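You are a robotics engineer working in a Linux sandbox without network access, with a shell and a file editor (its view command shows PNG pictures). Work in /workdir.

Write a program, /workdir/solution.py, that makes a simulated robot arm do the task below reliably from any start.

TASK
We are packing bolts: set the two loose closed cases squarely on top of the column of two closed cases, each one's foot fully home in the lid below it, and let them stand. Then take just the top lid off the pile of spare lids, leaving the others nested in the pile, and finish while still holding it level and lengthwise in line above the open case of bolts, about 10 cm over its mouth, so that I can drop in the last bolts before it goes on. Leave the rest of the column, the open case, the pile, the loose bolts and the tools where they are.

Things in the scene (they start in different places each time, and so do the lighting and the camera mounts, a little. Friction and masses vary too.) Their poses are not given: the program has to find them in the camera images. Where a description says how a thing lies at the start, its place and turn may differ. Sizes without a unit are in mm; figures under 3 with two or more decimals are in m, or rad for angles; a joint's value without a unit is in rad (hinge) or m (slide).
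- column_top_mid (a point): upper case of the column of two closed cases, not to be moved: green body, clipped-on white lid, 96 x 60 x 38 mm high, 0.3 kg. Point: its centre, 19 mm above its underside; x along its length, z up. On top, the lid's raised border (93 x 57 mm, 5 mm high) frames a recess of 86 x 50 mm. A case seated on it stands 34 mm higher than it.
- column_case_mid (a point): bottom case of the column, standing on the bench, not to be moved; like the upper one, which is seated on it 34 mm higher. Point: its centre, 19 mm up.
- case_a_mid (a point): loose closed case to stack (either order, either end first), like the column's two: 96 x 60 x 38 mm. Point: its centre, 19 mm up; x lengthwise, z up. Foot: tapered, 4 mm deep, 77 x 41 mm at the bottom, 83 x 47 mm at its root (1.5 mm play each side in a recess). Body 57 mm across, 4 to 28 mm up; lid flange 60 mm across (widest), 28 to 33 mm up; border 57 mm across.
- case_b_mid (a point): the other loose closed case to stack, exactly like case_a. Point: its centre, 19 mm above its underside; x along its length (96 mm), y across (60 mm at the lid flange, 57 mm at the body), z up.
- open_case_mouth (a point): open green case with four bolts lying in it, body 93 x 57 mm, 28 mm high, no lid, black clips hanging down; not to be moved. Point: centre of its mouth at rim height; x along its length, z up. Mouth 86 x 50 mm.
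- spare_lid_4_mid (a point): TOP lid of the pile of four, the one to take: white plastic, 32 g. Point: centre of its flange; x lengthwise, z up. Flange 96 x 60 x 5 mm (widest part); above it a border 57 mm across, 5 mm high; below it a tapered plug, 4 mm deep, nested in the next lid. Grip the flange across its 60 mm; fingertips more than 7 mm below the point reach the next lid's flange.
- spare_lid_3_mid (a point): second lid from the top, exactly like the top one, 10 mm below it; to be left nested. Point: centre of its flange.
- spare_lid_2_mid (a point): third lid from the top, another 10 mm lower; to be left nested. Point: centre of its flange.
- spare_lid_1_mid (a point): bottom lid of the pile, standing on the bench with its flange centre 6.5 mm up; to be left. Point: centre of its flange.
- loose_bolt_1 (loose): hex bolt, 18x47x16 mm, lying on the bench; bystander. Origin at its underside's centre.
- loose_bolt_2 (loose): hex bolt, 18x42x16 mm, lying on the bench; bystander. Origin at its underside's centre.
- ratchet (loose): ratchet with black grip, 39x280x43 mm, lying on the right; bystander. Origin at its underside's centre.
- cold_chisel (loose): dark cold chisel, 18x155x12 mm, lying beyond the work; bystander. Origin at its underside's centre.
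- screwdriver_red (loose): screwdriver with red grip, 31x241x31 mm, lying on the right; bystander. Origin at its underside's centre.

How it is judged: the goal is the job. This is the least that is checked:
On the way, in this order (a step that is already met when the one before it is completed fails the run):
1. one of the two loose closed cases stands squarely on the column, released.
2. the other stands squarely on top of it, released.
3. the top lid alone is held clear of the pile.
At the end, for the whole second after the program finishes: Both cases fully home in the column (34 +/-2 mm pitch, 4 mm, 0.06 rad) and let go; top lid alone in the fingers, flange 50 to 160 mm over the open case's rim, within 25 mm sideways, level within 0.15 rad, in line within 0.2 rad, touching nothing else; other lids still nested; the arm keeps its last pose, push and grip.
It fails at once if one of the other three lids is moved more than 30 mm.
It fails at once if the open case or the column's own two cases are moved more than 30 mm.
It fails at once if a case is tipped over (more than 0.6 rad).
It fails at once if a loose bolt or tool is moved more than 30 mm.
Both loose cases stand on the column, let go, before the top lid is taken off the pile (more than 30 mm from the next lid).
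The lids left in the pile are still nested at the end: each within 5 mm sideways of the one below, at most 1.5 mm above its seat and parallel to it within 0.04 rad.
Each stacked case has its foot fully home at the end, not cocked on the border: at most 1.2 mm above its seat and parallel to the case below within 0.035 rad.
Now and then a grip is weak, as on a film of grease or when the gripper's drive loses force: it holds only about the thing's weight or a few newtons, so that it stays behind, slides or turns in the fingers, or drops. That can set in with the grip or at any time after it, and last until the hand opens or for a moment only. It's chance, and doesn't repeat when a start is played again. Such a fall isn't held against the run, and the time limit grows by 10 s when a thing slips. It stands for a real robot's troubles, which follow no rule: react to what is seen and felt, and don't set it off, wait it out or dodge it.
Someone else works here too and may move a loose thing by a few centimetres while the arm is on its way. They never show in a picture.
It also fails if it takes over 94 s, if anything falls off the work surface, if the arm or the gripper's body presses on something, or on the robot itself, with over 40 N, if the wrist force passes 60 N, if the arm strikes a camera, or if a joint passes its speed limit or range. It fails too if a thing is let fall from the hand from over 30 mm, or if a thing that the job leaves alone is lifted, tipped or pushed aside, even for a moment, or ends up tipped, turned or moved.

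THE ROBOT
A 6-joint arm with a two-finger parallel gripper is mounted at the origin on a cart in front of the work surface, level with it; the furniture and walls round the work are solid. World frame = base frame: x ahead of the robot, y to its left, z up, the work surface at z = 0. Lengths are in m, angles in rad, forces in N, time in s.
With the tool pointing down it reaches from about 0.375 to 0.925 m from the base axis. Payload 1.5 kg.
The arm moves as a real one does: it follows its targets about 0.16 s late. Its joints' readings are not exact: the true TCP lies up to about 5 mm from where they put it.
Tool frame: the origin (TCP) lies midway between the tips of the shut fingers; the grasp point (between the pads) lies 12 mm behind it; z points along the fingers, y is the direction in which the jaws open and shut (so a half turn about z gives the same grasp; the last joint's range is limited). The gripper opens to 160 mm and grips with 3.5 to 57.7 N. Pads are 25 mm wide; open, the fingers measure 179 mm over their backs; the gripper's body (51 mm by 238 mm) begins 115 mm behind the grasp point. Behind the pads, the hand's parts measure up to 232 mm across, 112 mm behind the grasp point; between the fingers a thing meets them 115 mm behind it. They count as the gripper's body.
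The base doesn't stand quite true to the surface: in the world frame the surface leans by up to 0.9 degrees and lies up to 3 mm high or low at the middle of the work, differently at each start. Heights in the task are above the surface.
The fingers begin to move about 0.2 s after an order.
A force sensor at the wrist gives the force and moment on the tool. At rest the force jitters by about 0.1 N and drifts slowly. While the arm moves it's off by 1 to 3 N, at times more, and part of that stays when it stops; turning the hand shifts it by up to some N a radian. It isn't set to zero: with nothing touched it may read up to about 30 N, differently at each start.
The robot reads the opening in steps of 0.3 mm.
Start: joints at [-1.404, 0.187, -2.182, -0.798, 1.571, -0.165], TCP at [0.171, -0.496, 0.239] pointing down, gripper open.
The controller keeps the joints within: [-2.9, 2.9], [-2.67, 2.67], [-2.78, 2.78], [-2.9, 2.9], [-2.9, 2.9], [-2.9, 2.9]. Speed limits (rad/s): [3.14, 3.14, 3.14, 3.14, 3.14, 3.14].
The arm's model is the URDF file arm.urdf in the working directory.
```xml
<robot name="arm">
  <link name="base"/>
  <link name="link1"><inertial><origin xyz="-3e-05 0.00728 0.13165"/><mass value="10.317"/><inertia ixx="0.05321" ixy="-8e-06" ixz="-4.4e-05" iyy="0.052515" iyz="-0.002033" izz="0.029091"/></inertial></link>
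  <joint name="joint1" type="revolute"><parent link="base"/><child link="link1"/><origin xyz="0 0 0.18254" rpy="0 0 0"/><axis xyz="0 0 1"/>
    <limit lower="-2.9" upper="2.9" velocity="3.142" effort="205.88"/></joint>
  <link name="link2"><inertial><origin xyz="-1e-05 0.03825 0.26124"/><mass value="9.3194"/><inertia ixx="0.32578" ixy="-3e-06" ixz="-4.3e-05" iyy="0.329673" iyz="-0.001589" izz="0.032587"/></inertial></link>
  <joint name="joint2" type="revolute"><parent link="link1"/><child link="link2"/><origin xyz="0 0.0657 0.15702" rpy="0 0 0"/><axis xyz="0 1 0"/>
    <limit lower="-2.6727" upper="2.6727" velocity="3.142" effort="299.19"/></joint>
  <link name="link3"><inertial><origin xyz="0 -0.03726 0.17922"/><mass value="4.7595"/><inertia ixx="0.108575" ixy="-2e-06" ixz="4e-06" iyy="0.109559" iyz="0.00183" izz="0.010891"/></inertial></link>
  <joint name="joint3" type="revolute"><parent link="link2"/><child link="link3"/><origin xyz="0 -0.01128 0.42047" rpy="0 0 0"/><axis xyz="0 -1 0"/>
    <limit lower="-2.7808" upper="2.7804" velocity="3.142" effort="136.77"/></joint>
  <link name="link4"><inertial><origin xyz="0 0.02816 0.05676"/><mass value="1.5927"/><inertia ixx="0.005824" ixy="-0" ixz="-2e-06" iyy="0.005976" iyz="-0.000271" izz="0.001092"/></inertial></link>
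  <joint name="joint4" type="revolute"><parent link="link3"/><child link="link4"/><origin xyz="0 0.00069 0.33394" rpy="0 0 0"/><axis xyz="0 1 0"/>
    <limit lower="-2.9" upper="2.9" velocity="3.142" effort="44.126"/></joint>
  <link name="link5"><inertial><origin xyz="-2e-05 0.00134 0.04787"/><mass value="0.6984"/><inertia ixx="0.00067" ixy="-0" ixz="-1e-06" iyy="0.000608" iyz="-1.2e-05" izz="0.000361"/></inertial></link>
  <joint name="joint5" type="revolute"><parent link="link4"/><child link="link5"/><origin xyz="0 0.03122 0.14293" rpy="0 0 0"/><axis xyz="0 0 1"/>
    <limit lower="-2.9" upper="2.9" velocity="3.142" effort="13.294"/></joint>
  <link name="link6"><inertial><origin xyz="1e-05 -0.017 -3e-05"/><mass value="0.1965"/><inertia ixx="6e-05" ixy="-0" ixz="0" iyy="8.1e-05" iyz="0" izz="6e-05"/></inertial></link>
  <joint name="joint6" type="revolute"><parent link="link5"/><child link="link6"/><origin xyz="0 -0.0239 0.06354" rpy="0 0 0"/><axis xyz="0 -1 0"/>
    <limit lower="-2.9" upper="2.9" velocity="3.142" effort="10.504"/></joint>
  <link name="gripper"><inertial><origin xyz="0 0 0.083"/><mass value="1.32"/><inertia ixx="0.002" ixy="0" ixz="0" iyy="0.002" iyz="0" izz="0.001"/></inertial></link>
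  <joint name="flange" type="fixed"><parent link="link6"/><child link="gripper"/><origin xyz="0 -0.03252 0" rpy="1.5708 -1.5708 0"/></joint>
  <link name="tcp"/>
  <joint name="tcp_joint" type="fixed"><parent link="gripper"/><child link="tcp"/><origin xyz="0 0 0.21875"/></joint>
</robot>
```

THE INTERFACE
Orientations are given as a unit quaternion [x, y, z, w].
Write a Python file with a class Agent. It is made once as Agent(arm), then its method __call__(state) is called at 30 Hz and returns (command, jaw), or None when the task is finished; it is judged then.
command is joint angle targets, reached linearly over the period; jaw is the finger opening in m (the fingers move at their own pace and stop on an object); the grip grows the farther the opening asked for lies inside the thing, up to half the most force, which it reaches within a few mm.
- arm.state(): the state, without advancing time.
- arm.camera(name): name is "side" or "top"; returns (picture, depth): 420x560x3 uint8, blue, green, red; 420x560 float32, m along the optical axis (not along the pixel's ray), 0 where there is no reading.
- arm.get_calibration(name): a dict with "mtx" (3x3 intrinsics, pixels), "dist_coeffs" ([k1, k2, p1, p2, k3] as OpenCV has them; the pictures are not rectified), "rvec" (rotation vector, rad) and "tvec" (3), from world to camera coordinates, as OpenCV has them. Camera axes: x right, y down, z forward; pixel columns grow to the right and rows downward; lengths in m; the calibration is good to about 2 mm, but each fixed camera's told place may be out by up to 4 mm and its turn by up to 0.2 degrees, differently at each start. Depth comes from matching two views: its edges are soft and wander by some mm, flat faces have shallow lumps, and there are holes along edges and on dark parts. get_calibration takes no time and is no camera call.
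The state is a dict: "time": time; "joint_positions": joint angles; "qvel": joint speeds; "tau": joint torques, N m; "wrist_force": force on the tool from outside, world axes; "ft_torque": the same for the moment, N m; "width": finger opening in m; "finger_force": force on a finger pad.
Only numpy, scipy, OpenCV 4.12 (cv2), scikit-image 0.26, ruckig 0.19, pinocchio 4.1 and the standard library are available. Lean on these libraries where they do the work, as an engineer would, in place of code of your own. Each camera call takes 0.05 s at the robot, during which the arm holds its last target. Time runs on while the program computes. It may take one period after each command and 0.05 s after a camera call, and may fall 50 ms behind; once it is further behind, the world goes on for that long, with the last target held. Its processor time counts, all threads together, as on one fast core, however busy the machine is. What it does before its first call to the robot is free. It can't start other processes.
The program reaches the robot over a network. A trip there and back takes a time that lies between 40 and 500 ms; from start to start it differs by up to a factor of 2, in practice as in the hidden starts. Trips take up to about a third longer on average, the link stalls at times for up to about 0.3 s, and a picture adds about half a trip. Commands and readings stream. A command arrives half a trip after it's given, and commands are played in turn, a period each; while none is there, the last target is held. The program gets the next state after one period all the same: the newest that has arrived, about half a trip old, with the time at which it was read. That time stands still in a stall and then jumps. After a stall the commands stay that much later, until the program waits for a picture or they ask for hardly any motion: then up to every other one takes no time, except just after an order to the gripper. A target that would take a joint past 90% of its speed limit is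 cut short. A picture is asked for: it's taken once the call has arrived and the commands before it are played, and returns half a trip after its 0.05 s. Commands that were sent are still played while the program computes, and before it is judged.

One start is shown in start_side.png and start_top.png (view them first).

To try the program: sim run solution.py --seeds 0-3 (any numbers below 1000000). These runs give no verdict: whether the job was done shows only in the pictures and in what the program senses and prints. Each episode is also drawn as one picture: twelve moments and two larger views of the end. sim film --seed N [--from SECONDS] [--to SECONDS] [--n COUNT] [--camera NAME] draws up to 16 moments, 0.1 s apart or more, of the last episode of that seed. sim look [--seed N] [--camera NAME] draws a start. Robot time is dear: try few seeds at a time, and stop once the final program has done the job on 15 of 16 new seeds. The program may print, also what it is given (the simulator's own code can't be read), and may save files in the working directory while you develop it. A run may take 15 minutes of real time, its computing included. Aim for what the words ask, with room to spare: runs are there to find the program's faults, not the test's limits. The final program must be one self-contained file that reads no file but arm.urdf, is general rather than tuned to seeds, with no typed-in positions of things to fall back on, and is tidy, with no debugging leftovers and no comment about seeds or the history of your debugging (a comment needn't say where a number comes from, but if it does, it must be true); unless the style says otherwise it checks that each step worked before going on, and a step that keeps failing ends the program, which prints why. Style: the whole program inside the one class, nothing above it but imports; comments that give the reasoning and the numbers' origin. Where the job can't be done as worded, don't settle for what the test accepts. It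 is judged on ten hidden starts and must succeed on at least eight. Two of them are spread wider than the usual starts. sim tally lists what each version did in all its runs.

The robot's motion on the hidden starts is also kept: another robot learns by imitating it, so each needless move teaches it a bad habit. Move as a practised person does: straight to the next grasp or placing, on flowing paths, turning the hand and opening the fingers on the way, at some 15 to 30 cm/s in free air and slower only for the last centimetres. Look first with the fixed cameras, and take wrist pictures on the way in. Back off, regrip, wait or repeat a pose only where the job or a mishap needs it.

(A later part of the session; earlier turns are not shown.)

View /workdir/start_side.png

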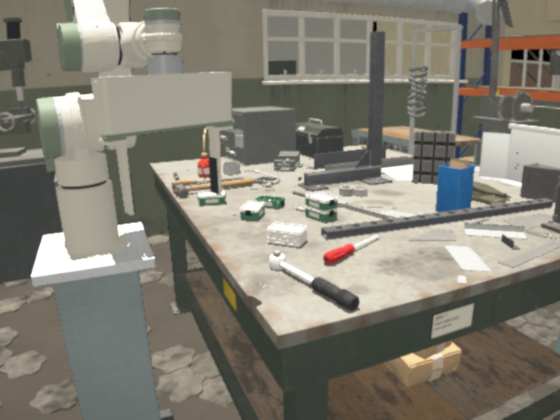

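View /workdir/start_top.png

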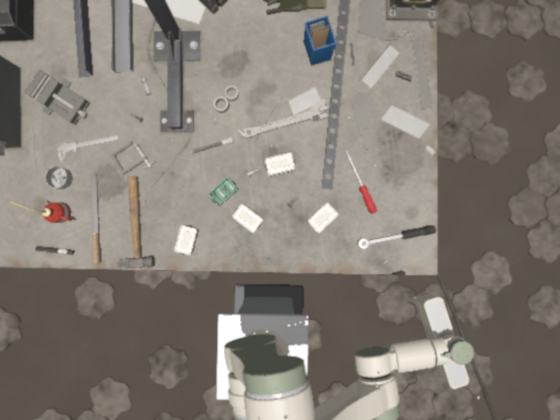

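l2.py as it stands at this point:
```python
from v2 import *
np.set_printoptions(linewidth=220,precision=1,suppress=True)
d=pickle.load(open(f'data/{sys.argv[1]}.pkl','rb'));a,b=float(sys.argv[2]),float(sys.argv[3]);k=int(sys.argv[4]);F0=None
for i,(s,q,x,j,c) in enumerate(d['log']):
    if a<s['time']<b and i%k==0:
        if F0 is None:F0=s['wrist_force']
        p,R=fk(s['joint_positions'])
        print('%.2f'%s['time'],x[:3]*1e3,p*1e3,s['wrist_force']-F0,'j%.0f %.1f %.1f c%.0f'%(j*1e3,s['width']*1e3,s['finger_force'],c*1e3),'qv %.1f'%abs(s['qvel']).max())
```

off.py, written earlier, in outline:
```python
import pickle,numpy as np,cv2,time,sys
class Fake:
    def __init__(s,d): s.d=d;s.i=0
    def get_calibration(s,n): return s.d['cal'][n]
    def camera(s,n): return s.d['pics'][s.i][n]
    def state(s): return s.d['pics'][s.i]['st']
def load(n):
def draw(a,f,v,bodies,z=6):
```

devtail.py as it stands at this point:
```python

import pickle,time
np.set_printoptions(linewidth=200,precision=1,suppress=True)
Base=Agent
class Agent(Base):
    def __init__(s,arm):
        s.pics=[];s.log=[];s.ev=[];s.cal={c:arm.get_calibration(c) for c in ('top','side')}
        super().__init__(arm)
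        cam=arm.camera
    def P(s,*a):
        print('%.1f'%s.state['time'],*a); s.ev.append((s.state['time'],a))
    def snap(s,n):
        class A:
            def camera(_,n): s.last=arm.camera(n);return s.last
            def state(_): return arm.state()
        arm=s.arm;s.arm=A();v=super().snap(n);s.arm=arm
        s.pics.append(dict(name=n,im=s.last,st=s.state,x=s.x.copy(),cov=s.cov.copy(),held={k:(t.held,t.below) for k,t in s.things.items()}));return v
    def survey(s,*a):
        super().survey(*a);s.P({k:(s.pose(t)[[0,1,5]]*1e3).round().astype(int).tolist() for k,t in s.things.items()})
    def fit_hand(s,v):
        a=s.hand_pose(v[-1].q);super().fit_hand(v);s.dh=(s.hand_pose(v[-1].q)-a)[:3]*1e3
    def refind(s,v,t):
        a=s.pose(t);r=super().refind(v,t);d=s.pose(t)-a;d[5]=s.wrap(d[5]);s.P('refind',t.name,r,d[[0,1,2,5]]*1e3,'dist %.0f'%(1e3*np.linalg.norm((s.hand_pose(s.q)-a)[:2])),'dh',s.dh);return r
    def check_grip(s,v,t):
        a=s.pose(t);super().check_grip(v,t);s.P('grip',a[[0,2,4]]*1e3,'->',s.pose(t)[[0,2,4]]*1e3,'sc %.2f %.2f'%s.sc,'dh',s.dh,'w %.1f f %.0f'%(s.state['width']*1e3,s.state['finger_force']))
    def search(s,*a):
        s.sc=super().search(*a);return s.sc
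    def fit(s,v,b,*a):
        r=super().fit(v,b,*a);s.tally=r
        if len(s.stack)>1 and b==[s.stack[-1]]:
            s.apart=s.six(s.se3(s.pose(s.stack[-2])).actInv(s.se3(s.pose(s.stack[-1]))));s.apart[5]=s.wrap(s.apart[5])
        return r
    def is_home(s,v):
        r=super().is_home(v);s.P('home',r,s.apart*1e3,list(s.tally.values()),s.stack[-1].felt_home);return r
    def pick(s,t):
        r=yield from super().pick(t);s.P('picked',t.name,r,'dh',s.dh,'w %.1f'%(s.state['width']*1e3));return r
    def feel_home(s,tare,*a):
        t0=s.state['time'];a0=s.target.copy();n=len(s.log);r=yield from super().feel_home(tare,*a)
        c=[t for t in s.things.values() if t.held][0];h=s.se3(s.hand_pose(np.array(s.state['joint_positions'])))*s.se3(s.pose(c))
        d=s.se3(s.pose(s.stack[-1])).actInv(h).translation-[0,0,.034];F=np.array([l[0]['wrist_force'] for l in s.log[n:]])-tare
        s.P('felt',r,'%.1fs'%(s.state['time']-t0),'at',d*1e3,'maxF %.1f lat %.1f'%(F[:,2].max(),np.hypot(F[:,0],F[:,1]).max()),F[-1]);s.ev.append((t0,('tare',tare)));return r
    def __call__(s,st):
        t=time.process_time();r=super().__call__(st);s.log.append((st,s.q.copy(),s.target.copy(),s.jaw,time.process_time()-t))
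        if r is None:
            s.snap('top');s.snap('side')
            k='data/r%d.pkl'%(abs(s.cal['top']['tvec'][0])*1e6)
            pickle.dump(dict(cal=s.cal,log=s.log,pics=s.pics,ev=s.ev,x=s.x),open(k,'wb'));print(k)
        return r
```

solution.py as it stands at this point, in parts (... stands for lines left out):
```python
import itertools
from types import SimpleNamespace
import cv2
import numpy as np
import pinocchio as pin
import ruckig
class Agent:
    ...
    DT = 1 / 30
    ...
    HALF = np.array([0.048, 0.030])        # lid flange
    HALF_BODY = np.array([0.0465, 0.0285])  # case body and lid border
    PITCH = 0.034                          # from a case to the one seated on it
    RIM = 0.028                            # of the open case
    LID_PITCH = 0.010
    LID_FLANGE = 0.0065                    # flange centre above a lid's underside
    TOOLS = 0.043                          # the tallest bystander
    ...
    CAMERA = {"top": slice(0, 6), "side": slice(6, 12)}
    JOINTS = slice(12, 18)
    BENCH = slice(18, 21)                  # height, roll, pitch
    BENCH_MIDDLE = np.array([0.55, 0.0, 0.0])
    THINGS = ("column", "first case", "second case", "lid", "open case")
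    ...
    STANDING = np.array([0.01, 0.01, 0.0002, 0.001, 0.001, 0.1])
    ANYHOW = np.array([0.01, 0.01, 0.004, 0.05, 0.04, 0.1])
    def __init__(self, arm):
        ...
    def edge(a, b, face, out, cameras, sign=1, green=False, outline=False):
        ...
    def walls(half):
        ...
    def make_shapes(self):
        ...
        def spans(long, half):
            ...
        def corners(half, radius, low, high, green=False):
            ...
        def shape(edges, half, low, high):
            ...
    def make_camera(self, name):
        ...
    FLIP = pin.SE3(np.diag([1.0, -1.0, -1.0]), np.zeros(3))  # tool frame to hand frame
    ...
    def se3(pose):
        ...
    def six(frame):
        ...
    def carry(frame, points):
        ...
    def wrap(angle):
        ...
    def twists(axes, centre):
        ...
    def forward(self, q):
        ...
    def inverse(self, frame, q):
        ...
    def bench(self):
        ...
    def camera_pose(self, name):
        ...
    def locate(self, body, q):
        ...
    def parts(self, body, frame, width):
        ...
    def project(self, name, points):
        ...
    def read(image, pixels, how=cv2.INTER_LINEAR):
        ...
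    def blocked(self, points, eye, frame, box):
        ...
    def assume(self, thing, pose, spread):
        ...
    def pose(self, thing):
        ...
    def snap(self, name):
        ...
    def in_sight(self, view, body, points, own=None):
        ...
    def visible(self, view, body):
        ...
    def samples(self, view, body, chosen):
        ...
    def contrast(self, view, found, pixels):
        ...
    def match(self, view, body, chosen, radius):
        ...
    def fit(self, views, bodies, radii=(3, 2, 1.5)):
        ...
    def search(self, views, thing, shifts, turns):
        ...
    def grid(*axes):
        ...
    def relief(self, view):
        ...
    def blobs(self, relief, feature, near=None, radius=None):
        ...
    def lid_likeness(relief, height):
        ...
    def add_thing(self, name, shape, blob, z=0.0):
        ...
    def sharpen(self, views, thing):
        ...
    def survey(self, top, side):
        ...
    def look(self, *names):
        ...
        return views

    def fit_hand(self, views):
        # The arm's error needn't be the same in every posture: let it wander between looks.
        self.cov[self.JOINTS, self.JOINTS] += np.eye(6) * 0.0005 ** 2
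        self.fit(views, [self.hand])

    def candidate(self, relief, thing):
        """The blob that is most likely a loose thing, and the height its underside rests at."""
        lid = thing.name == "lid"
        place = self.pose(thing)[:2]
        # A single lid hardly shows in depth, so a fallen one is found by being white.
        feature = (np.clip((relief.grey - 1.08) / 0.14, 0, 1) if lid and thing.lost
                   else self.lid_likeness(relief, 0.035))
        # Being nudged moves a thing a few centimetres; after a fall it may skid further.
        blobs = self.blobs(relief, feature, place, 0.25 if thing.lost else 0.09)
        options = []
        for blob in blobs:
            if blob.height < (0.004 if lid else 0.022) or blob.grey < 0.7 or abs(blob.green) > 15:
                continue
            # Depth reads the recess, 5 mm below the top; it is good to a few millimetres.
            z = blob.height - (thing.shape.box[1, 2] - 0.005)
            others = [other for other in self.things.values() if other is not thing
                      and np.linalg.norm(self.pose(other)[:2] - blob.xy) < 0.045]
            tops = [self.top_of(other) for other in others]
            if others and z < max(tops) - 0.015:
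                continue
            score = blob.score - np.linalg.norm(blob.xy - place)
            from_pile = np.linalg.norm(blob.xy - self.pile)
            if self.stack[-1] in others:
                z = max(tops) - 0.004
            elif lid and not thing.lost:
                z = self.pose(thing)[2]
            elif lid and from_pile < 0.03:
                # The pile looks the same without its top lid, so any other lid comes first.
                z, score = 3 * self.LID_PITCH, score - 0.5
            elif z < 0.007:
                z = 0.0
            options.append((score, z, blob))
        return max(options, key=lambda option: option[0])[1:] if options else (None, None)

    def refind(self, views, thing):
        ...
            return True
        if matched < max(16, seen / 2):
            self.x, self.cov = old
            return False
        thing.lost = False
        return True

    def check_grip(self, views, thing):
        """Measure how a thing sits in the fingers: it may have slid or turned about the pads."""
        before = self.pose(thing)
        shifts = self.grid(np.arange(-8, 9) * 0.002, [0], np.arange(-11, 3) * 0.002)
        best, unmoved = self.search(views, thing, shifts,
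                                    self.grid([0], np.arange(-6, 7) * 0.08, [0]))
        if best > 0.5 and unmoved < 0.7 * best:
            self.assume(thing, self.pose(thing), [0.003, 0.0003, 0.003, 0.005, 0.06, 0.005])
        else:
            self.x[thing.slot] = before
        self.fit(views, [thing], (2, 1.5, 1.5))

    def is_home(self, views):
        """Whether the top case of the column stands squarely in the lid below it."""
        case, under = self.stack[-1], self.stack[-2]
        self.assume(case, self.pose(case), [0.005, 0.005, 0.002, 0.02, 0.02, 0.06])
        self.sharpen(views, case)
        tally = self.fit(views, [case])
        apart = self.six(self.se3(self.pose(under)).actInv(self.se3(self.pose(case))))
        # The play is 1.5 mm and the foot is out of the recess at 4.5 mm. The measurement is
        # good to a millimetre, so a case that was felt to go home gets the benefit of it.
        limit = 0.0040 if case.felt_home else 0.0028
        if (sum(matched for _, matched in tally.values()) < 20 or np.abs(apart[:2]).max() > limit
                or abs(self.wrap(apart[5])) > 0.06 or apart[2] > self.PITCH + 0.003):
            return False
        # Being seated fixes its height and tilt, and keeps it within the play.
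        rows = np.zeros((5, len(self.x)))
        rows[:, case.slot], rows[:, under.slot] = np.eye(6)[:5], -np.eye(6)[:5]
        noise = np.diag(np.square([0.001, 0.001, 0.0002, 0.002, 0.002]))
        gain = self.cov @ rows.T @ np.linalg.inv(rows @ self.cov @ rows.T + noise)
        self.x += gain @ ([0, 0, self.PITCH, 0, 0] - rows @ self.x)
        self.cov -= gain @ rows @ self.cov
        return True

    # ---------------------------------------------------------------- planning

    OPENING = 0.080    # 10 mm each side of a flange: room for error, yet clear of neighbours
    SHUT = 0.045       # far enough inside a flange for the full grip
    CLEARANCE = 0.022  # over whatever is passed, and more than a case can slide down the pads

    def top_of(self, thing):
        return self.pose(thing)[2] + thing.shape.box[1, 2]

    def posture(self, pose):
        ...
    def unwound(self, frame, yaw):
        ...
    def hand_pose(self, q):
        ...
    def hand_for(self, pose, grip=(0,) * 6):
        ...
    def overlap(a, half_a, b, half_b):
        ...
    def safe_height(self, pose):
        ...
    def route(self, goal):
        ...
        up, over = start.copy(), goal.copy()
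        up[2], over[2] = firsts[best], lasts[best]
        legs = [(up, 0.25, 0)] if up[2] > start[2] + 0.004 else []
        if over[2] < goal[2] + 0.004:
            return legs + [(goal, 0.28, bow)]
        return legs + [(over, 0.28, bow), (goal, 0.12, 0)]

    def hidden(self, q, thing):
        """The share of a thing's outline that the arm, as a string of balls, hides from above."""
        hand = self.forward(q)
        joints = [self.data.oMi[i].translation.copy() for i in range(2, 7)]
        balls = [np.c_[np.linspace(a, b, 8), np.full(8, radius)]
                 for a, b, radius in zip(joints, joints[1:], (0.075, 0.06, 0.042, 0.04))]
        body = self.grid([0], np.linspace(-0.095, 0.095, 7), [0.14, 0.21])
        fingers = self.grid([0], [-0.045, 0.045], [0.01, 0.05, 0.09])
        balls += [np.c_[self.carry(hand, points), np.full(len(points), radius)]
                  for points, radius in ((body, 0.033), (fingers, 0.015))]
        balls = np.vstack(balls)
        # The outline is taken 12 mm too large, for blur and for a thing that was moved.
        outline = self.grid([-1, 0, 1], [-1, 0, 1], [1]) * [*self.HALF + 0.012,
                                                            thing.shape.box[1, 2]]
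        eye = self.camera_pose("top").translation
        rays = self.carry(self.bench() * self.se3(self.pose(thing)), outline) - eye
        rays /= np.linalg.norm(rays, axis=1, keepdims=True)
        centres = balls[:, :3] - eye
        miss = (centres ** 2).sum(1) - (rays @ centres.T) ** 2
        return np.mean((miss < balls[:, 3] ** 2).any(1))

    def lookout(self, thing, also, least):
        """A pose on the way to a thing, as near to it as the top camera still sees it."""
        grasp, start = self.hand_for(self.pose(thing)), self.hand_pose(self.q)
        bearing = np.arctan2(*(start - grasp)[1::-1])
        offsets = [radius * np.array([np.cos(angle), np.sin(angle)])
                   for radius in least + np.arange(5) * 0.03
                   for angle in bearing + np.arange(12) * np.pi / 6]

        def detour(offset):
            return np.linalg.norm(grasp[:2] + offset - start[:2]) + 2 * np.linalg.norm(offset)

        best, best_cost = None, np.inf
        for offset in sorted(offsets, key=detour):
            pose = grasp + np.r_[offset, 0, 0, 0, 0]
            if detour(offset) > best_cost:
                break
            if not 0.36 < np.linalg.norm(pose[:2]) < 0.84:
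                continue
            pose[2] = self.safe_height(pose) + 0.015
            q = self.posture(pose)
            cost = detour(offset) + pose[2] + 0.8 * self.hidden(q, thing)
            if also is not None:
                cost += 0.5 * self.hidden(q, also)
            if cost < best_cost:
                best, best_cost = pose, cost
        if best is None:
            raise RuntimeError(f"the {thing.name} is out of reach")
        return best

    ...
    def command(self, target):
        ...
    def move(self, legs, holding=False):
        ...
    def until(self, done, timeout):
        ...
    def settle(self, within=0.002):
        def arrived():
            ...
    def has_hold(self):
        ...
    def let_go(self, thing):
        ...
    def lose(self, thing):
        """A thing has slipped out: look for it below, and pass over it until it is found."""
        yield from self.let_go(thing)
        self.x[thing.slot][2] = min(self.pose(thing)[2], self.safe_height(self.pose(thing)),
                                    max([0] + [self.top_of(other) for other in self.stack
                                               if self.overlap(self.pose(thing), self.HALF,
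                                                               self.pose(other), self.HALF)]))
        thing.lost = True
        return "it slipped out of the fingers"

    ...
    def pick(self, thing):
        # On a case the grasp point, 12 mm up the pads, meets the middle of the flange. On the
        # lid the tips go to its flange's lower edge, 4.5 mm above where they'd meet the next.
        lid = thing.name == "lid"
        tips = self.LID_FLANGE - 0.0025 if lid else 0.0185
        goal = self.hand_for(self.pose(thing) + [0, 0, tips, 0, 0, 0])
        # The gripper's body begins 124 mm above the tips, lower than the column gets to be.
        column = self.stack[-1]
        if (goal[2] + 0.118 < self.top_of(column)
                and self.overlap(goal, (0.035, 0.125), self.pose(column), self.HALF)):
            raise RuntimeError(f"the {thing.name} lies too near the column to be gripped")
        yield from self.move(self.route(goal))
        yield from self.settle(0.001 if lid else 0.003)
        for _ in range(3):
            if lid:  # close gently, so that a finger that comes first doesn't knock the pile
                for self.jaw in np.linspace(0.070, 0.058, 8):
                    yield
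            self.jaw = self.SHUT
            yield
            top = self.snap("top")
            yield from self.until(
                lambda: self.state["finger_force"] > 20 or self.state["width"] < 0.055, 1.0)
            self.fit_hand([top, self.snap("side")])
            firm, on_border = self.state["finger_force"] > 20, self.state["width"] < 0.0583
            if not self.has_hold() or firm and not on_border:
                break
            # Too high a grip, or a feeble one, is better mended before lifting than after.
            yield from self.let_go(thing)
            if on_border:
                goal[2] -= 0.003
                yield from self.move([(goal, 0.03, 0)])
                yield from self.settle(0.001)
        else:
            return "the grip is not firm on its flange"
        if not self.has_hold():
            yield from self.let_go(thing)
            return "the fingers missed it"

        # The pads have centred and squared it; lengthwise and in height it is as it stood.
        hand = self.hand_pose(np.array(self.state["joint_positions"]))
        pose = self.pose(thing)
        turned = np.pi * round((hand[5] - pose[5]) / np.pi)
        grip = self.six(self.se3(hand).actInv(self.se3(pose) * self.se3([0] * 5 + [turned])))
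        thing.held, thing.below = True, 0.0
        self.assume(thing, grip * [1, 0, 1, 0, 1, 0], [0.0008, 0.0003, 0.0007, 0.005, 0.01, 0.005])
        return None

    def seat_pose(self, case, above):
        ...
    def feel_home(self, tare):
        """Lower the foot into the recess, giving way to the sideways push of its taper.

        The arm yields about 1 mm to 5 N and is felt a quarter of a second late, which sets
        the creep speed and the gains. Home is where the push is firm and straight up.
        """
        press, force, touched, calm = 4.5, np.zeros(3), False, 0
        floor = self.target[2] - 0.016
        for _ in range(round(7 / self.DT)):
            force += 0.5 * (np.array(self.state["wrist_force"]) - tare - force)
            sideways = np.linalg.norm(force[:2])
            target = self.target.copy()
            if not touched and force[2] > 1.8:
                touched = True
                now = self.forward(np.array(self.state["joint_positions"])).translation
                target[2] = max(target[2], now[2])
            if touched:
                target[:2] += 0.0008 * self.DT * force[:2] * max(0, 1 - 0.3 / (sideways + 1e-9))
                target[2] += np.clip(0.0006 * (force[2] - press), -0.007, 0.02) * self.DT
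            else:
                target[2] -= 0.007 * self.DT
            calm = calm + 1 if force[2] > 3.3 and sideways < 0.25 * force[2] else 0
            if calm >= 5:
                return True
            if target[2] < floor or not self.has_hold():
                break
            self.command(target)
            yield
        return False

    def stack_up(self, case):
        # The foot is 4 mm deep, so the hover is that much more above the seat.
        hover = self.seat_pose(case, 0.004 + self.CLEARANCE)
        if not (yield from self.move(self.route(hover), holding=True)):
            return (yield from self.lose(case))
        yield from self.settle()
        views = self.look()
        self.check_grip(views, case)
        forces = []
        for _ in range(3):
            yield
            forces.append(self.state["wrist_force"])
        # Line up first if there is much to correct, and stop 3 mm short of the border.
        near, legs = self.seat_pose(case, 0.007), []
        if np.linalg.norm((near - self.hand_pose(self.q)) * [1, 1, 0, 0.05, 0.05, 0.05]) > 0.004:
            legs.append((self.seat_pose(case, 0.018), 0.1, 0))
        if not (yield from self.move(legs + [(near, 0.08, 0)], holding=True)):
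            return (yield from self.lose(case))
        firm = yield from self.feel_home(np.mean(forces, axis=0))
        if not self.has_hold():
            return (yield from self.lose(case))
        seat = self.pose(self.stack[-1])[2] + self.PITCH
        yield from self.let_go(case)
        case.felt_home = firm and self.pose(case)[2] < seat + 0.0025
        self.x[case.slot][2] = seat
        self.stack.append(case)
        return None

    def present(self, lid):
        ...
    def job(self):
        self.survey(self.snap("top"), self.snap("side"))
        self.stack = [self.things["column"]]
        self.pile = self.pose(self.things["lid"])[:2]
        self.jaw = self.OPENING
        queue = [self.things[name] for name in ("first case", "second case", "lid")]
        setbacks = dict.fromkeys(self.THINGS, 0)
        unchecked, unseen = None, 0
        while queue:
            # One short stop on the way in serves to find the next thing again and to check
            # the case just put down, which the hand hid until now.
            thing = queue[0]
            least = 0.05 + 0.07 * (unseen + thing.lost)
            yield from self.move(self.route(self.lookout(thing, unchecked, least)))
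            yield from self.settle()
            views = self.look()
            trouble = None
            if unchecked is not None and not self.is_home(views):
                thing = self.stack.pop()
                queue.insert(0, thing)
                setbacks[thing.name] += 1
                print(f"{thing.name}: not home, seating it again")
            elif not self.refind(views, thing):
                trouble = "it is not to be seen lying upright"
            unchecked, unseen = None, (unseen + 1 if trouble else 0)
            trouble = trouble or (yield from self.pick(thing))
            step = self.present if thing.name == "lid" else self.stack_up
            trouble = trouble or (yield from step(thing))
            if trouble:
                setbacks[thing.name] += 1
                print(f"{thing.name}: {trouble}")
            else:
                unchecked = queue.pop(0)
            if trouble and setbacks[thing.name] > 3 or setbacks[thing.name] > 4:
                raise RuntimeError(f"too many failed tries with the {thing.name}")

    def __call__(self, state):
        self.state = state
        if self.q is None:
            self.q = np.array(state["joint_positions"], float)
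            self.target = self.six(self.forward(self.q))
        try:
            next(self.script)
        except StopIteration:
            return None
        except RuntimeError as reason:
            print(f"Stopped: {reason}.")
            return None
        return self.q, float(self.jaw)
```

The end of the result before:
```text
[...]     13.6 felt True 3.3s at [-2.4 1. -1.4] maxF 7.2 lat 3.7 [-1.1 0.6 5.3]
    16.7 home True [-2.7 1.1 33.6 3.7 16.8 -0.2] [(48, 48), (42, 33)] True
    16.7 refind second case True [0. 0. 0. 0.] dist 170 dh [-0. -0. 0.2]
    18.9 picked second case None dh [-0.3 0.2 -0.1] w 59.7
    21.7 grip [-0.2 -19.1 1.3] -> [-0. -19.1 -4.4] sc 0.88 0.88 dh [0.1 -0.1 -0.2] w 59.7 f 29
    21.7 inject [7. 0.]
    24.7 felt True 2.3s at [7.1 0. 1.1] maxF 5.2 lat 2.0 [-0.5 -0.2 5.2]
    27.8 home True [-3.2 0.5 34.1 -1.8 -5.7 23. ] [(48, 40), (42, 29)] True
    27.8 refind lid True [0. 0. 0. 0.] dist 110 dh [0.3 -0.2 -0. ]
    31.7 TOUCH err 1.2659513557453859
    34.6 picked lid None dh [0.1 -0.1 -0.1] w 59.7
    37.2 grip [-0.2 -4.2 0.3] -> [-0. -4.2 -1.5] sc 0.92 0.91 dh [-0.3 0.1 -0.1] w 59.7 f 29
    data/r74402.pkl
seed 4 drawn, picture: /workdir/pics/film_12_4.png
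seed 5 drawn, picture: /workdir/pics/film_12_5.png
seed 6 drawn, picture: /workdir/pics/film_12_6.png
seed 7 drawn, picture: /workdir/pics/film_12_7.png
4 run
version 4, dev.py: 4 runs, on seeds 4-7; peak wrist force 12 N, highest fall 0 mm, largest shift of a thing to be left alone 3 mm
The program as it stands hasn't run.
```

```bash
cd /workdir; (python l2.py r52306 15.9 17.4 2;echo; python l2.py r81924 5.3 6.9 2; echo;python l2.py r81924 10.6 12.2 2; echo; python l2.py r43661 2.6 3.6 3; python l2.py r52714 1.6 2.4 3; echo; python l2.py r74402 10.5 13.8 3)| sed 's/\[ */[/g;s/  */ /g'
```

```text
15.93 [666. 71.7 22.3] [666.6 72.2 23.3] [0. 0. 0.] j45 80.1 0.0 c0 qv 0.0
15.98 [666. 71.7 22.3] [666.6 72.1 23.2] [-0.3 0.2 -0.3] j45 76.7 0.0 c0 qv 0.0
15.98 [666. 71.7 22.3] [666.6 72.1 23.2] [-0.3 0.2 -0.3] j45 76.7 0.0 c0 qv 0.0
16.32 [666.1 71.7 22.5] [666.7 71.9 23. ] [-0.1 0.5 0.6] j45 59.7 13.6 c0 qv 0.0
16.40 [666.1 71.7 23.5] [666.6 71.7 22.8] [0.1 0.3 1. ] j45 59.7 11.7 c0 qv 0.0
16.46 [666.1 71.7 26.3] [666.6 71.7 22.7] [-0. 0.2 0.5] j45 59.7 11.6 c0 qv 0.0
16.52 [666.1 71.7 31.8] [666.6 71.7 22.7] [-0. 0.2 0.7] j45 59.7 11.6 c0 qv 0.0
16.59 [666.2 71.8 40.4] [666.4 71.6 22.7] [0.9 -0.2 -0.6] j45 59.7 11.6 c0 qv 0.1
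16.66 [666.3 71.8 51.8] [665.1 71.5 23.3] [0.2 -0.2 -2.6] j45 59.7 11.6 c0 qv 0.1
16.73 [666.4 71.8 65.5] [664.3 71.6 26.6] [0. -0.1 -3.5] j45 59.7 11.6 c0 qv 0.2
16.79 [666.6 71.8 80.4] [664.4 71.7 33.6] [-0.8 0.4 -2.1] j45 59.7 11.6 c0 qv 0.3
16.86 [666.7 71.9 94.8] [665.2 71.3 43.9] [0.5 -1.3 -0.6] j45 53.8 0.0 c0 qv 0.4
16.93 [666.8 71.9 105.6] [666.3 71.4 57. ] [0.5 -0.1 -0.5] j45 47.3 0.0 c0 qv 0.4
16.99 [666.8 71.9 112.8] [666.3 71.6 70.8] [-0.1 0.8 -0.5] j45 45.6 0.0 c0 qv 0.5
17.07 [666.7 71.9 116.6] [666.5 71.5 86.9] [0.5 0.5 0.2] j45 45.0 0.0 c0 qv 0.4
17.12 [666.7 71.9 117.4] [667.5 71.6 98.7] [-0.9 -0.1 0.6] j45 45.0 0.0 c0 qv 0.4
17.19 [666.7 71.9 117.4] [668.3 71.6 109.1] [0.3 0.4 1.3] j80 45.0 0.0 c0 qv 0.3
17.26 [666.7 71.9 117.4] [668.3 71.6 115.3] [0.2 -0.1 1. ] j80 45.0 0.0 c0 qv 0.2
17.32 [666.7 71.9 117.4] [667.6 71.6 117.4] [0.4 0.7 1. ] j80 45.0 0.0 c0 qv 0.1
17.39 [666.7 71.9 117.4] [666.4 71.5 116.7] [0.1 0.4 -0. ] j80 45.0 0.0 c0 qv 0.0

5.38 [504.6 -61. 22.7] [505.1 -60.8 23.4] [0. 0. 0.] j45 80.1 0.0 c0 qv 0.0
5.43 [504.6 -61. 22.7] [505.1 -60.8 23.5] [-0.3 0.1 -0.1] j45 79.8 0.0 c0 qv 0.0
5.51 [504.6 -61. 22.7] [505.1 -60.8 23.4] [-0.4 -0.1 0.1] j45 70.5 0.0 c0 qv 0.0
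5.58 [504.6 -61. 22.7] [505. -61. 23.3] [-0.3 -0.4 1.1] j45 59.7 28.9 c15 qv 0.0
5.81 [504.6 -61. 23.2] [505.1 -60.9 23.1] [-0.1 -0.5 1.2] j45 59.7 16.3 c0 qv 0.0
5.88 [504.6 -61. 25. ] [505.1 -60.9 23. ] [0.4 -0.2 1.5] j45 59.7 15.2 c0 qv 0.0
5.94 [504.7 -61. 29. ] [505. -60.9 23. ] [0.3 0. 1.2] j45 59.7 15.1 c0 qv 0.0
5.99 [504.7 -61. 35.7] [505. -60.9 23. ] [0.5 0.4 0.8] j45 59.7 15.1 c0 qv 0.0
6.07 [504.7 -61. 44.3] [504.6 -60.9 23. ] [0.5 -0.3 -0.8] j45 59.7 15.1 c0 qv 0.1
6.13 [504.8 -60.9 54. ] [503.6 -60.8 23.9] [-0.2 0.1 -2.3] j45 59.7 15.1 c0 qv 0.2
6.21 [504.9 -60.2 63.8] [503.7 -60.8 28.5] [-0.3 0.2 -1.5] j45 59.7 15.1 c0 qv 0.3
6.27 [505.2 -58.1 73.2] [503.9 -60.9 34.4] [-0.2 0.2 -1.3] j45 59.7 15.1 c0 qv 0.4
6.33 [505.7 -53.6 81.3] [504.4 -60.9 42.9] [-0.2 -1.5 -1.9] j45 55.5 3.5 c0 qv 0.4
6.41 [506.3 -47.7 86.5] [505.1 -61.2 53.8] [0.1 1.4 -0.3] j45 47.3 0.0 c0 qv 0.5
6.47 [506.9 -41.9 89.4] [505.5 -61. 63.6] [-0.1 -0.6 -0.7] j45 45.6 0.0 c0 qv 0.5
6.54 [507.4 -37.7 90.8] [505.9 -58.8 73. ] [-0.4 -1.2 0.2] j45 45.0 0.0 c0 qv 0.4
6.61 [507.6 -35.7 91.4] [506.3 -54.6 80.9] [0.1 -1.2 0.1] j45 45.0 0.0 c0 qv 0.3
6.67 [507.6 -35.7 91.4] [506.6 -49.9 85.9] [-0.1 -0.3 0.5] j80 45.0 0.0 c0 qv 0.2
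6.74 [507.6 -35.7 91.4] [507.1 -43.8 89.5] [0.7 0.8 0.3] j80 45.0 0.0 c0 qv 0.2
6.81 [507.6 -35.7 91.4] [507.2 -39.5 90.6] [0.7 0.7 0.8] j80 45.0 0.0 c0 qv 0.1
6.88 [507.6 -35.7 91.4] [507.1 -37.2 90.8] [0.4 0.2 -0. ] j80 45.0 0.0 c0 qv 0.0

10.62 [503.6 -61.2 23.2] [503.9 -61.6 23.8] [0. 0. 0.] j45 71.9 0.0 c0 qv 0.0
10.69 [503.6 -61.2 23.2] [503.9 -61.7 23.7] [-0.7 -0.3 0.6] j45 59.7 28.9 c13 qv 0.0
11.03 [503.6 -61.2 23.7] [504.1 -61.7 23.7] [-1.7 0.3 4.2] j45 59.7 28.8 c0 qv 0.0
11.10 [503.6 -61.2 25.5] [504.2 -61.7 23.7] [-1.5 0.3 4.5] j45 59.7 28.8 c0 qv 0.0
11.16 [503.6 -61.2 29.5] [504.2 -61.7 23.7] [-1.9 0.2 4.9] j45 59.7 28.8 c0 qv 0.0
11.23 [503.6 -61.2 36.2] [504.2 -61.7 23.7] [-1.3 0.2 4.3] j45 59.7 28.8 c0 qv 0.0
11.30 [503.7 -61.1 44.8] [503.8 -61.4 23.7] [0.3 -0.7 -1.6] j45 59.7 28.8 c0 qv 0.1
11.37 [503.7 -61.1 54.4] [502. -60.7 24.6] [-0.7 0.1 -5. ] j45 59.7 28.8 c0 qv 0.2
11.43 [503.9 -60.4 64.3] [501.8 -60.8 29.1] [-0.2 0.1 -3.8] j45 59.7 28.8 c0 qv 0.3
11.50 [504.1 -58.3 73.7] [502.5 -60.9 36.4] [0.1 -0. -3.3] j45 59.7 28.8 c0 qv 0.4
11.57 [504.6 -53.8 81.7] [503. -60.9 45.2] [-0.1 -0.4 -2.9] j45 59.7 28.8 c0 qv 0.5
11.63 [505.5 -46.4 87.8] [503.4 -60.7 54.8] [0.1 -0.8 -2.9] j45 59.7 28.8 c0 qv 0.5
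11.70 [506.6 -35.9 91.9] [503.8 -59.7 64.6] [0.9 -0.5 -2.5] j45 59.7 28.8 c0 qv 0.5
11.77 [508.1 -22.4 94.8] [504.3 -57.2 73.9] [1.2 -0.9 -1.8] j45 59.7 28.8 c0 qv 0.4
11.83 [509.8 -6.5 97.4] [504.5 -52.3 81.7] [0.6 -1.7 -2. ] j45 59.7 28.8 c0 qv 0.4
11.90 [511.7 11.1 100.1] [505.2 -44.6 87.6] [-0.9 -1.4 -1.5] j45 59.7 28.8 c0 qv 0.3
11.96 [513.6 29.3 102.9] [506.2 -35.6 91.4] [-0.1 -2.4 -2.5] j45 59.7 28.8 c0 qv 0.4
12.03 [515.6 47.7 105.8] [507.5 -20.6 94.7] [-1. -1.1 -2.6] j45 59.7 28.8 c0 qv 0.4
12.10 [517.6 66. 108.6] [508.8 -4.9 97.2] [-0.7 -0.9 -2.3] j45 59.7 28.8 c0 qv 0.5
12.16 [519.6 84.4 111.5] [510.2 10.1 99.4] [-0. -0. -2.5] j45 59.7 28.8 c0 qv 0.5

2.64 [499.7 -191.5 113.9] [419.5 -212.9 132.4] [0. 0. 0.] j80 80.1 0.0 c0 qv 0.6
2.75 [533.8 -185.9 106.9] [452. -203.3 124.7] [0.1 1.6 -0.8] j80 80.1 0.0 c0 qv 0.7
2.84 [569.5 -181.6 100. ] [480.8 -196.2 118. ] [0.1 0.5 -0.7] j80 80.1 0.0 c0 qv 0.8
2.95 [604.2 -178.8 93.5] [516.7 -189.3 110.1] [-0. -0.1 0.9] j80 80.1 0.0 c0 qv 0.9
3.05 [633.4 -177.3 88.2] [551.4 -184.2 102.7] [0.5 -0.7 0.8] j80 80.1 0.0 c0 qv 1.0
3.14 [653.8 -176.8 84.6] [583.3 -180.7 96.2] [0.8 -0.3 0.7] j80 80.1 0.0 c0 qv 1.0
3.25 [664.6 -176.6 82.8] [617.4 -177.9 89.3] [1. 0.2 0.4] j80 80.1 0.0 c0 qv 0.9
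3.34 [668. -176.6 82.2] [639.7 -176.5 84.7] [2.9 0.1 1.1] j80 80.1 0.0 c0 qv 0.7
3.44 [668.2 -176.6 82.1] [655.5 -175.7 81.4] [1.5 0.7 0.8] j80 80.1 0.0 c0 qv 0.4
3.54 [668.2 -176.6 82.1] [663. -175.5 79.8] [1.8 0.6 0.3] j80 80.1 0.0 c0 qv 0.1
1.64 [275.8 -293.6 121.3] [212.4 -319.5 160. ] [0. 0. 0.] j80 80.1 0.0 c0 qv 1.0
1.74 [306.3 -295.8 107.8] [232.5 -306.3 146.3] [1.8 -1.4 0.8] j80 80.1 0.0 c0 qv 0.9
1.84 [336.6 -302.3 95.8] [256. -298.1 132.1] [0.7 -1.9 -0.1] j80 80.1 0.0 c0 qv 0.8
1.94 [361.6 -310.2 86.7] [283.4 -295.7 117.9] [1.7 -1.9 -0.5] j80 80.1 0.0 c0 qv 0.8
2.04 [378. -316.4 81. ] [313.3 -298.9 104.7] [-0.1 -0.7 -0.2] j80 80.1 0.0 c0 qv 0.7
2.14 [385.5 -319.4 78.5] [342. -305.8 94. ] [1.3 -1.3 -0. ] j80 80.1 0.0 c1 qv 0.7
2.24 [387.1 -320.1 77.9] [364.3 -312.5 85.7] [2.6 -0.9 -0.4] j80 80.1 0.0 c0 qv 0.5
2.34 [387.2 -320.2 77.9] [378.4 -317.3 80.9] [2.3 -0.9 -1.1] j80 80.1 0.0 c0 qv 0.3

10.59 [567.2 -337.1 92.6] [567.5 -337.4 95. ] [0. 0. 0.] j45 59.7 28.8 c0 qv 0.0
10.68 [567.2 -337.1 91.9] [567.3 -337.2 94. ] [-0.5 -0.2 0. ] j45 59.7 28.8 c0 qv 0.0
10.79 [567.2 -337.1 91.2] [567.3 -337.2 93.1] [-0. -0.6 -0. ] j45 59.7 28.8 c0 qv 0.0
10.89 [567.2 -337.1 90.5] [567.3 -337.2 92.4] [-0.3 -0.3 -0.2] j45 59.7 28.8 c0 qv 0.0
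10.98 [567.2 -337.1 89.8] [567.3 -337.2 91.7] [0.1 -0.1 -0. ] j45 59.7 28.8 c0 qv 0.0
11.09 [567.2 -337.1 89.1] [567.2 -337.2 90.9] [0.1 -0.5 -0.5] j45 59.7 28.8 c0 qv 0.0
11.19 [567.2 -337.1 88.4] [567.2 -337.2 90.2] [-0.1 -0. -0.1] j45 59.7 28.8 c0 qv 0.0
11.28 [567.2 -337.1 87.7] [567.2 -337.2 89.6] [0.2 -0.5 -0.2] j45 59.7 28.8 c0 qv 0.0
11.37 [567.2 -337.1 87. ] [567.5 -337.2 89.2] [0.2 -0.4 0.3] j45 59.7 28.8 c0 qv 0.0
11.37 [567.2 -337.1 86.3] [567.5 -337.2 89.2] [0.2 -0.4 0.3] j45 59.7 28.8 c0 qv 0.0
11.37 [567.2 -337.1 85.6] [567.5 -337.2 89.2] [0.2 -0.4 0.3] j45 59.7 28.8 c0 qv 0.0
11.69 [567.3 -337.1 88.2] [568.2 -337. 88.3] [1.1 1. 3.5] j45 59.7 28.8 c0 qv 0.0
11.79 [567.4 -337. 88.2] [568.2 -337. 88.2] [1.7 1.1 4. ] j45 59.7 28.8 c0 qv 0.0
11.89 [567.6 -336.8 88.2] [568.4 -336.9 87.9] [1.4 2.2 5.3] j45 59.7 28.8 c0 qv 0.0
11.93 [567.7 -336.7 88.3] [568.5 -337. 87.7] [2.2 2. 5.7] j45 59.7 28.8 c0 qv 0.0
12.09 [567.9 -336.5 88.4] [567.9 -337.5 87.4] [2.5 0.5 4.5] j45 59.7 28.8 c0 qv 0.0
12.18 [568.1 -336.5 88.4] [567.1 -337.6 87.3] [2.3 -0.8 2.7] j45 59.7 28.8 c0 qv 0.0
12.29 [568.3 -336.5 88.3] [566.6 -337.5 87.3] [2. -1.1 2. ] j45 59.7 28.8 c0 qv 0.0
12.39 [568.4 -336.6 88.1] [566.5 -337.4 87.3] [1.6 -1.1 1.9] j45 59.7 28.8 c0 qv 0.0
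12.49 [568.6 -336.7 88. ] [566.5 -337.3 87.3] [1.4 -1.3 1.6] j45 59.7 28.8 c0 qv 0.0
12.59 [568.7 -336.7 87.8] [566.7 -337.1 87.3] [0.7 -1.1 0.1] j45 59.7 28.8 c0 qv 0.0
12.69 [568.7 -336.7 87.6] [567.1 -336.6 87.2] [0.1 -0.2 0. ] j45 59.7 28.8 c1 qv 0.0
12.79 [568.8 -336.7 87.3] [567.5 -336.4 87.4] [0.2 -0.3 -0.4] j45 59.7 28.8 c0 qv 0.0
12.89 [568.8 -336.7 87.1] [568. -336.5 87.5] [0.4 -0.4 0. ] j45 59.7 28.8 c0 qv 0.0
12.99 [568.8 -336.7 86.8] [568.1 -336.4 87.1] [-0.6 0.1 0.6] j45 59.7 28.8 c0 qv 0.0
13.09 [568.8 -336.7 86.6] [568.5 -336.6 87.1] [-0.4 -0.2 0.7] j45 59.7 28.8 c0 qv 0.0
13.19 [568.8 -336.7 86.4] [568.8 -336.8 87.1] [-0.3 -0.3 1.1] j45 59.7 28.8 c0 qv 0.0
13.29 [568.8 -336.7 86.2] [569. -336.9 87.1] [-0.4 -0.1 2.4] j45 59.7 28.8 c0 qv 0.0
13.39 [568.8 -336.7 86.1] [569.2 -337. 87. ] [-0.9 -0.1 3.2] j45 59.7 28.8 c0 qv 0.0
13.49 [568.8 -336.7 86.1] [569.3 -337.1 87. ] [-1.1 0.3 4.9] j45 59.7 28.8 c0 qv 0.0
13.59 [568.8 -336.7 86.1] [569.4 -337.2 87. ] [-1.4 0.6 5.6] j80 59.7 28.8 c0 qv 0.0
13.69 [568.8 -336.7 86.1] [569.4 -337.2 87. ] [-1.6 0.6 6.9] j80 59.7 28.8 c0 qv 0.0
13.78 [568.8 -336.7 86.1] [569.5 -337.2 87. ] [-1.8 0.7 7.1] j80 59.7 28.8 c0 qv 0.0
```

```bash
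cd /workdir; python - <<'E'
s=open('solution.py').read()
def R(a,b):
    global s
    assert s.count(a)==1,a
    s=s.replace(a,b)
def between(a,b,new):
    global s
    i=s.index(a);j=s.index(b,i);s=s[:i]+new+s[j:]
between("    def candidate(self","    def check_grip",'''    def in_view(self, views, thing):
        """Whether enough of a thing shows to place it: half its lid, or most of a wall."""
        need = {"top": 24, "side": 40}
        return any(len(self.visible(view, thing)[0]) >= need[view.name] for view in views)

    def measure(self, views, thing, spread):
        """Fit a thing afresh from a rough pose. Returns whether the pictures bear it out."""
        self.assume(thing, self.pose(thing), spread)
        self.sharpen(views, thing)
        seen, matched = np.sum(list(self.fit(views, [thing]).values()), axis=0)
        return self.in_view(views, thing) and matched > 0.6 * seen

    def track(self, views, thing):
        """The last look before a grasp: someone may have moved the thing a few centimetres."""
        old = self.x.copy(), self.cov.copy()
        shows = self.in_view(views, thing)
        steps = np.arange(-15, 16) * 0.003
        best, unmoved = self.search(views, thing, self.grid(steps, steps, [0]),
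                                    self.grid([0], [0], np.arange(-2, 3) * 0.1))
        if thing.name == "lid":
            # White on a pale bench, in the hand's shadow, the pile may show hardly any edges.
            # It isn't expected to move, so only a clear sign of that calls for a better look.
            self.x = old[0]
            return best < 0.65 or unmoved > best - 0.3
        if shows and unmoved > max(0.5, 0.8 * best):
            # The first picture, without the hand and its shadow, remains the better one.
            self.x = old[0]
            return True
        if best > 0.55 and self.measure(views, thing, self.STANDING):
            return True
        self.x, self.cov = old
        return False

    def refind(self, views, thing):
        """Search the top view round the place where a thing was last known to be."""
        relief, place, lid = self.relief(views[0]), self.pose(thing)[:2], thing.name == "lid"
        # A single lid hardly shows in depth, so it is found by being white.
        feature = (np.clip((relief.grey - 1.08) / 0.14, 0, 1) if lid
                   else self.lid_likeness(relief, 0.035))
        options = []
        for blob in self.blobs(relief, feature, place, 0.25):  # it may skid after a fall
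            if blob.height < (0.004 if lid else 0.022) or blob.grey < 0.7 or abs(blob.green) > 15:
                continue
            # Depth reads the recess, 5 mm below the top; it is good to a few millimetres.
            z, spread = blob.height - (thing.shape.box[1, 2] - 0.005), self.ANYHOW
            others = [other for other in self.things.values() if other is not thing
                      and np.linalg.norm(self.pose(other)[:2] - blob.xy) < 0.045]
            if any(z < self.top_of(other) - 0.015 for other in others):
                continue
            score = blob.score - np.linalg.norm(blob.xy - place)
            if self.stack[-1] in others:
                z = self.top_of(self.stack[-1]) - 0.004
            elif lid and np.linalg.norm(blob.xy - self.pile) < 0.045 and z > 0.012:
                # The pile looks the same without its top lid, so any other lid comes first.
                z, spread, score = 3 * self.LID_PITCH, self.STANDING, score - 0.4
            elif z < 0.007:
                z, spread = 0.0, self.STANDING
            options.append((score, [*blob.xy, z, 0, 0, blob.yaw], spread))
        if not options:
            return False
        old = self.x.copy(), self.cov.copy()
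        _, self.x[thing.slot], spread = max(options, key=lambda option: option[0])
        self.sharpen(views[:1], thing)
        if self.measure(views, thing, spread):
            thing.lost = False
            return True
        # It is partly hidden, most likely: keep the rough place for the next look.
        rough = self.pose(thing)
        self.x, self.cov = old
        self.assume(thing, rough, spread)
        return False

''')
between("    def is_home","        # Being seated fixes",'''    def is_home(self, views):
        """Whether the top case of the column stands squarely in the lid below it."""
        case, under = self.stack[-1], self.stack[-2]
        # The play is 1.5 mm and the foot is out of the recess at 4.5 mm. The measurement is
        # good to a millimetre, so a case that was felt to go home gets the benefit of it.
        if case.felt_home:
            self.assume(case, self.pose(case), [0.003, 0.003, 0.0008, 0.01, 0.01, 0.03])
            seen, matched = np.sum(list(self.fit(views, [case]).values()), axis=0)
            fits, limit = seen < 20 or matched > seen / 2, 0.0040
        else:
            spread = [0.005, 0.005, 0.002, 0.02, 0.02, 0.06]
            fits, limit = self.measure(views, case, spread), 0.0028
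        apart = self.six(self.se3(self.pose(under)).actInv(self.se3(self.pose(case))))
        if (not fits or np.abs(apart[:2]).max() > limit or abs(self.wrap(apart[5])) > 0.06
                or apart[2] > self.PITCH + 0.003):
            return False
''')
R("OPENING = 0.080    # 10 mm each side","OPENING = 0.078    # 9 mm each side")
between("    def lookout(","        bearing = np",'''    def lookout(self, thing, wanted, least):
        """Where to stop and look on the way to a thing: right above it, if that will do.

        Otherwise as near to it as leaves the `wanted` things open to the top camera.
        """
        grasp, start = self.hand_for(self.pose(thing)), self.hand_pose(self.q)
        grasp[2] = self.safe_height(grasp)
        side = SimpleNamespace(name="side", q=self.posture(grasp), width=self.OPENING,
                               nearest=np.full((420, 560), 9, np.float32))
        if thing.name != "lid" and not self.in_view([side], thing) and thing not in wanted:
            wanted = wanted + [thing]  # another thing hides it from the side
        if not wanted:
            return grasp
''')
between("        offsets = [radius *","        def detour",'''        offsets = [radius * np.array([np.cos(angle), np.sin(angle)])
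                   for radius in least + np.arange(7) * 0.03
                   for angle in bearing + np.arange(12 if radius else 1) * np.pi / 6]

''')
between("            pose[2] = self.safe_height(pose) + 0.015","            if cost < best_cost",'''            pose[2] = self.safe_height(pose)
            q = self.posture(pose)
            # Three quarters of an outline are enough to fit it.
            cost = detour(offset) + pose[2] + sum(max(0, self.hidden(q, other) - 0.23)
                                                  for other in wanted)
''')
R('''        # On a case the grasp point, 12 mm up the pads, meets the middle of the flange. On the
        # lid the tips go to its flange's lower edge, 4.5 mm above where they'd meet the next.
        lid = thing.name == "lid"
        tips = self.LID_FLANGE - 0.0025 if lid else 0.0185
        goal = self.hand_for(self.pose(thing) + [0, 0, tips, 0, 0, 0])
''','''        # On a case the grasp point, 12 mm up the pads, meets the middle of the flange. On the
        # lid the tips go to its flange's lower edge, 4.5 mm above where they'd meet the next.
        # Touching the pile showed the tips to be 1 mm lower than the cameras put them.
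        lid = thing.name == "lid"
        tips = (self.LID_FLANGE - 0.0025 if lid else 0.0185) + 0.001
        goal = self.free_grasp(thing, self.hand_for(self.pose(thing) + [0, 0, tips, 0, 0, 0]))
''')
between("        # The gripper's body begins 124","        yield from self.move(self.route(goal))\n        yield from self.settle(0.001 if","")
R("    def hidden(self",'''    def free_grasp(self, thing, centred):
        """The grasp, shifted lengthwise if a thing has come to lie close to a neighbour."""
        others = [other for other in self.things.values() if other is not thing]
        for shift in (0, 0.012, -0.012, 0.024, -0.024):
            grasp = centred + shift * np.array([np.cos(centred[5]), np.sin(centred[5]), 0, 0, 0, 0])
            # The open fingers, and the gripper's body, which begins 124 mm above their tips.
            if not any(grasp[2] + above < self.top_of(other)
                       and self.overlap(grasp, half, self.pose(other), self.HALF)
                       for half, above in (((0.014, self.OPENING / 2 + 0.0105), -0.003),
                                           ((0.032, 0.122), 0.120)) for other in others):
                return grasp
        raise RuntimeError(f"there is no room for the hand round the {thing.name}")

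    def hidden(self''')
R('''            self.fit_hand([top, self.snap("side")])
''','''            self.fit_hand([top, self.snap("side")])
            yield from self.until(lambda: self.state["finger_force"] < 20, 0.1)  # is it steady?
''')
R("np.clip(0.0006 * (force[2] - press), -0.007, 0.02) * self.DT","0.0006 * self.DT * (force[2] + 1.5 * sideways - press)")
R("target[:2] += 0.0008 *","target[:2] += 0.0011 *")
R("press, force, touched, calm = 4.5,","press, force, touched, calm = 5.0,")
R("            if touched:\n","            if touched:  # press less while the taper pushes, or the column would slide\n")
R("self.pose(case)[2] < seat + 0.0025","self.pose(case)[2] < seat + 0.002  # the border is 4 mm up")
R("        thing.lost = True\n        return \"it slipped","        thing.lost = True\n        return \"it slipped")
R('''            yield from self.let_go(thing)
            return "the fingers missed it"''','''            yield from self.let_go(thing)
            thing.lost = True
            return "the fingers missed it"''')
between("        unchecked, unseen = None, 0","    def __call__",'''        placed, misses = None, 0
        while queue:
            # One short stop on the way in serves to check on the next thing, and on the case
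            # just put down, which the hand hid until now.
            thing = queue[0]
            wanted = [thing] if thing.lost else []
            if placed is not None and not placed.felt_home:
                wanted.append(placed)
            least = 0.06 * (misses + thing.lost)
            yield from self.move(self.route(self.lookout(thing, wanted, least)))
            yield from self.settle()
            views = self.look()

            if placed is not None and not self.is_home(views):
                if placed.felt_home and not self.in_view(views[:1], placed):
                    placed.felt_home = False  # feel and side view disagree: look from above
                    continue
                thing = self.stack.pop()
                queue.insert(0, thing)
                setback(thing, "it is not home in the lid below")
                found = self.in_view(views, thing)
            else:
                found = (self.refind if thing.lost else self.track)(views, thing)
            placed = None
            if not found:
                misses += thing.lost
                thing.lost = True
                setback(thing, "it is not to be seen upright where it was")
                continue

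            misses = 0
            deliver = self.present if thing.name == "lid" else self.stack_up
            trouble = (yield from self.pick(thing)) or (yield from deliver(thing))
            if trouble:
                setback(thing, trouble)
            else:
                placed = queue.pop(0)

''')
R('''        setbacks = dict.fromkeys(self.THINGS, 0)
''','''        setbacks = dict.fromkeys(self.THINGS, 0)

        def setback(thing, trouble):
            setbacks[thing.name] += 1
            if setbacks[thing.name] > 5:
                raise RuntimeError(f"the {thing.name} keeps failing: {trouble}")
            print(f"Trying the {thing.name} again: {trouble}.")

''')
open('solution.py','w').write(s)
d=open('devtail.py').read()
d=d.replace("    def check_grip","""    def track(s,v,t):
        a=s.pose(t);s.scs=[];r=super().track(v,t);d=s.pose(t)-a;d[5]=s.wrap(d[5]);s.P('track',t.name,r,d[[0,1,2,5]]*1e3,'sc %.2f %.2f'%s.scs[0],[len(s.visible(w,t)[0]) for w in v],'dist %.0f'%(1e3*np.linalg.norm((s.hand_pose(s.q)-a)[:2])),'dh',s.dh);return r
    scs=[]
    def check_grip""").replace("s.sc=super().search(*a);","s.sc=super().search(*a);s.scs.append(s.sc);")
open('devtail.py','w').write(d)
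E
cat > t_track.py <<'E'
import sys;sys.argv=['','solution.py']
from off import *
# moved-case tracking on saved hover pictures, with the earlier pose displaced at random
rng=np.random.default_rng(0)
for n,i,true in (('e4366',2,(.6497,-.049)),('e5271',2,None),('e5271',13,(.5148,-.316)),('e4366',13,None)):
    a,f=load(n);a.survey(a.snap('top'),a.snap('side'));f.i=i;V=a.look();p=a.forward(V[0].q).translation[:2]
    t=min(a.things.values(),key=lambda t:np.linalg.norm(a.pose(t)[:2]-p));x,c=a.x.copy(),a.cov.copy();true=a.pose(t)[:2] if true is None else np.array(true);yaw=a.pose(t)[5]
    print(n,t.name,[len(a.visible(v,t)[0]) for v in V])
    for k in range(7):
        a.x,a.cov=x.copy(),c.copy();an=rng.uniform(0,7);d=np.array([np.cos(an),np.sin(an)])*(rng.uniform(.008,.04) if k else 0)
        a.x[t.slot][:2]=true+d;a.x[t.slot][5]+=rng.uniform(-.2,.2)*(k>0);t0=time.process_time();r=a.track(V,t)
        print('  ',d*1e3,r,(a.pose(t)[:2]-true)*1e3,'%.0f'%((a.pose(t)[5]-yaw)*1e3),'%.2fs'%(time.process_time()-t0))
E
python t_track.py
```

```text
e4366 first case [4, 68]
   [-0. -0.] True [0. 0.] 0 0.06s
   [8.2 2.4] True [-0.8 -0.1] -3 0.11s
   [27.3  2.9] True [-0.8 -0.1] -4 0.11s
   [-29.9 -23.4] True [-0.8 -0.2] -6 0.10s
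   [35.4  0.7] True [-0.8 -0.2] -5 0.03s
   [  5.2 -12.6] True [-0.9 -0.2] -7 0.03s
   [-14.  -10.6] True [-0.8 -0.1] -5 0.03s
e5271 second case [11, 87]
   [0. 0.] True [0. 0.] 0 0.08s
   [ -0.5 -28.7] True [-0.1 -2. ] 3 0.14s
   [-35.8  17.6] True [-0.2 -1.7] 4 0.14s
   [  2.5 -28.7] True [-0.1 -2. ] 2 0.04s
   [-11.3   5. ] True [-0.2 -1.7] 4 0.03s
   [-15.4  -9.2] True [-0.1 -2.1] 2 0.03s
   [37.8 -2.1] True [-0.2 -1.8] 5 0.03s
e5271 first case [12, 75]
   [-0. -0.] True [0. 0.] 0 0.09s
   [ -9.9 -16. ] True [0.1 2.1] -4 0.13s
   [15.2 -0.8] True [0.1 2.1] -4 0.13s
   [28.8 19.2] True [0.1 2.2] -2 0.06s
   [-3.8 35.8] True [0.2 2.1] -9 0.04s
   [-9.   9.1] True [0.1 2.1] -8 0.04s
   [ 11.7 -10. ] True [0.1 2.1] -6 0.03s
e4366 second case [5, 75]
   [-0.  0.] True [0. 0.] 0 0.08s
   [21.4 15.8] True [0.1 1. ] 27 0.13s
   [ -0.1 -14.4] True [0. 1.] 28 0.14s
   [-9.5  6.3] True [0.1 0.8] 23 0.06s
   [21.6  4.5] True [0.1 1.3] 27 0.03s
   [-20.2  -7.6] True [0.1 0.8] 23 0.03s
   [29.8 24.2] True [0.1 0.9] 22 0.03s
```

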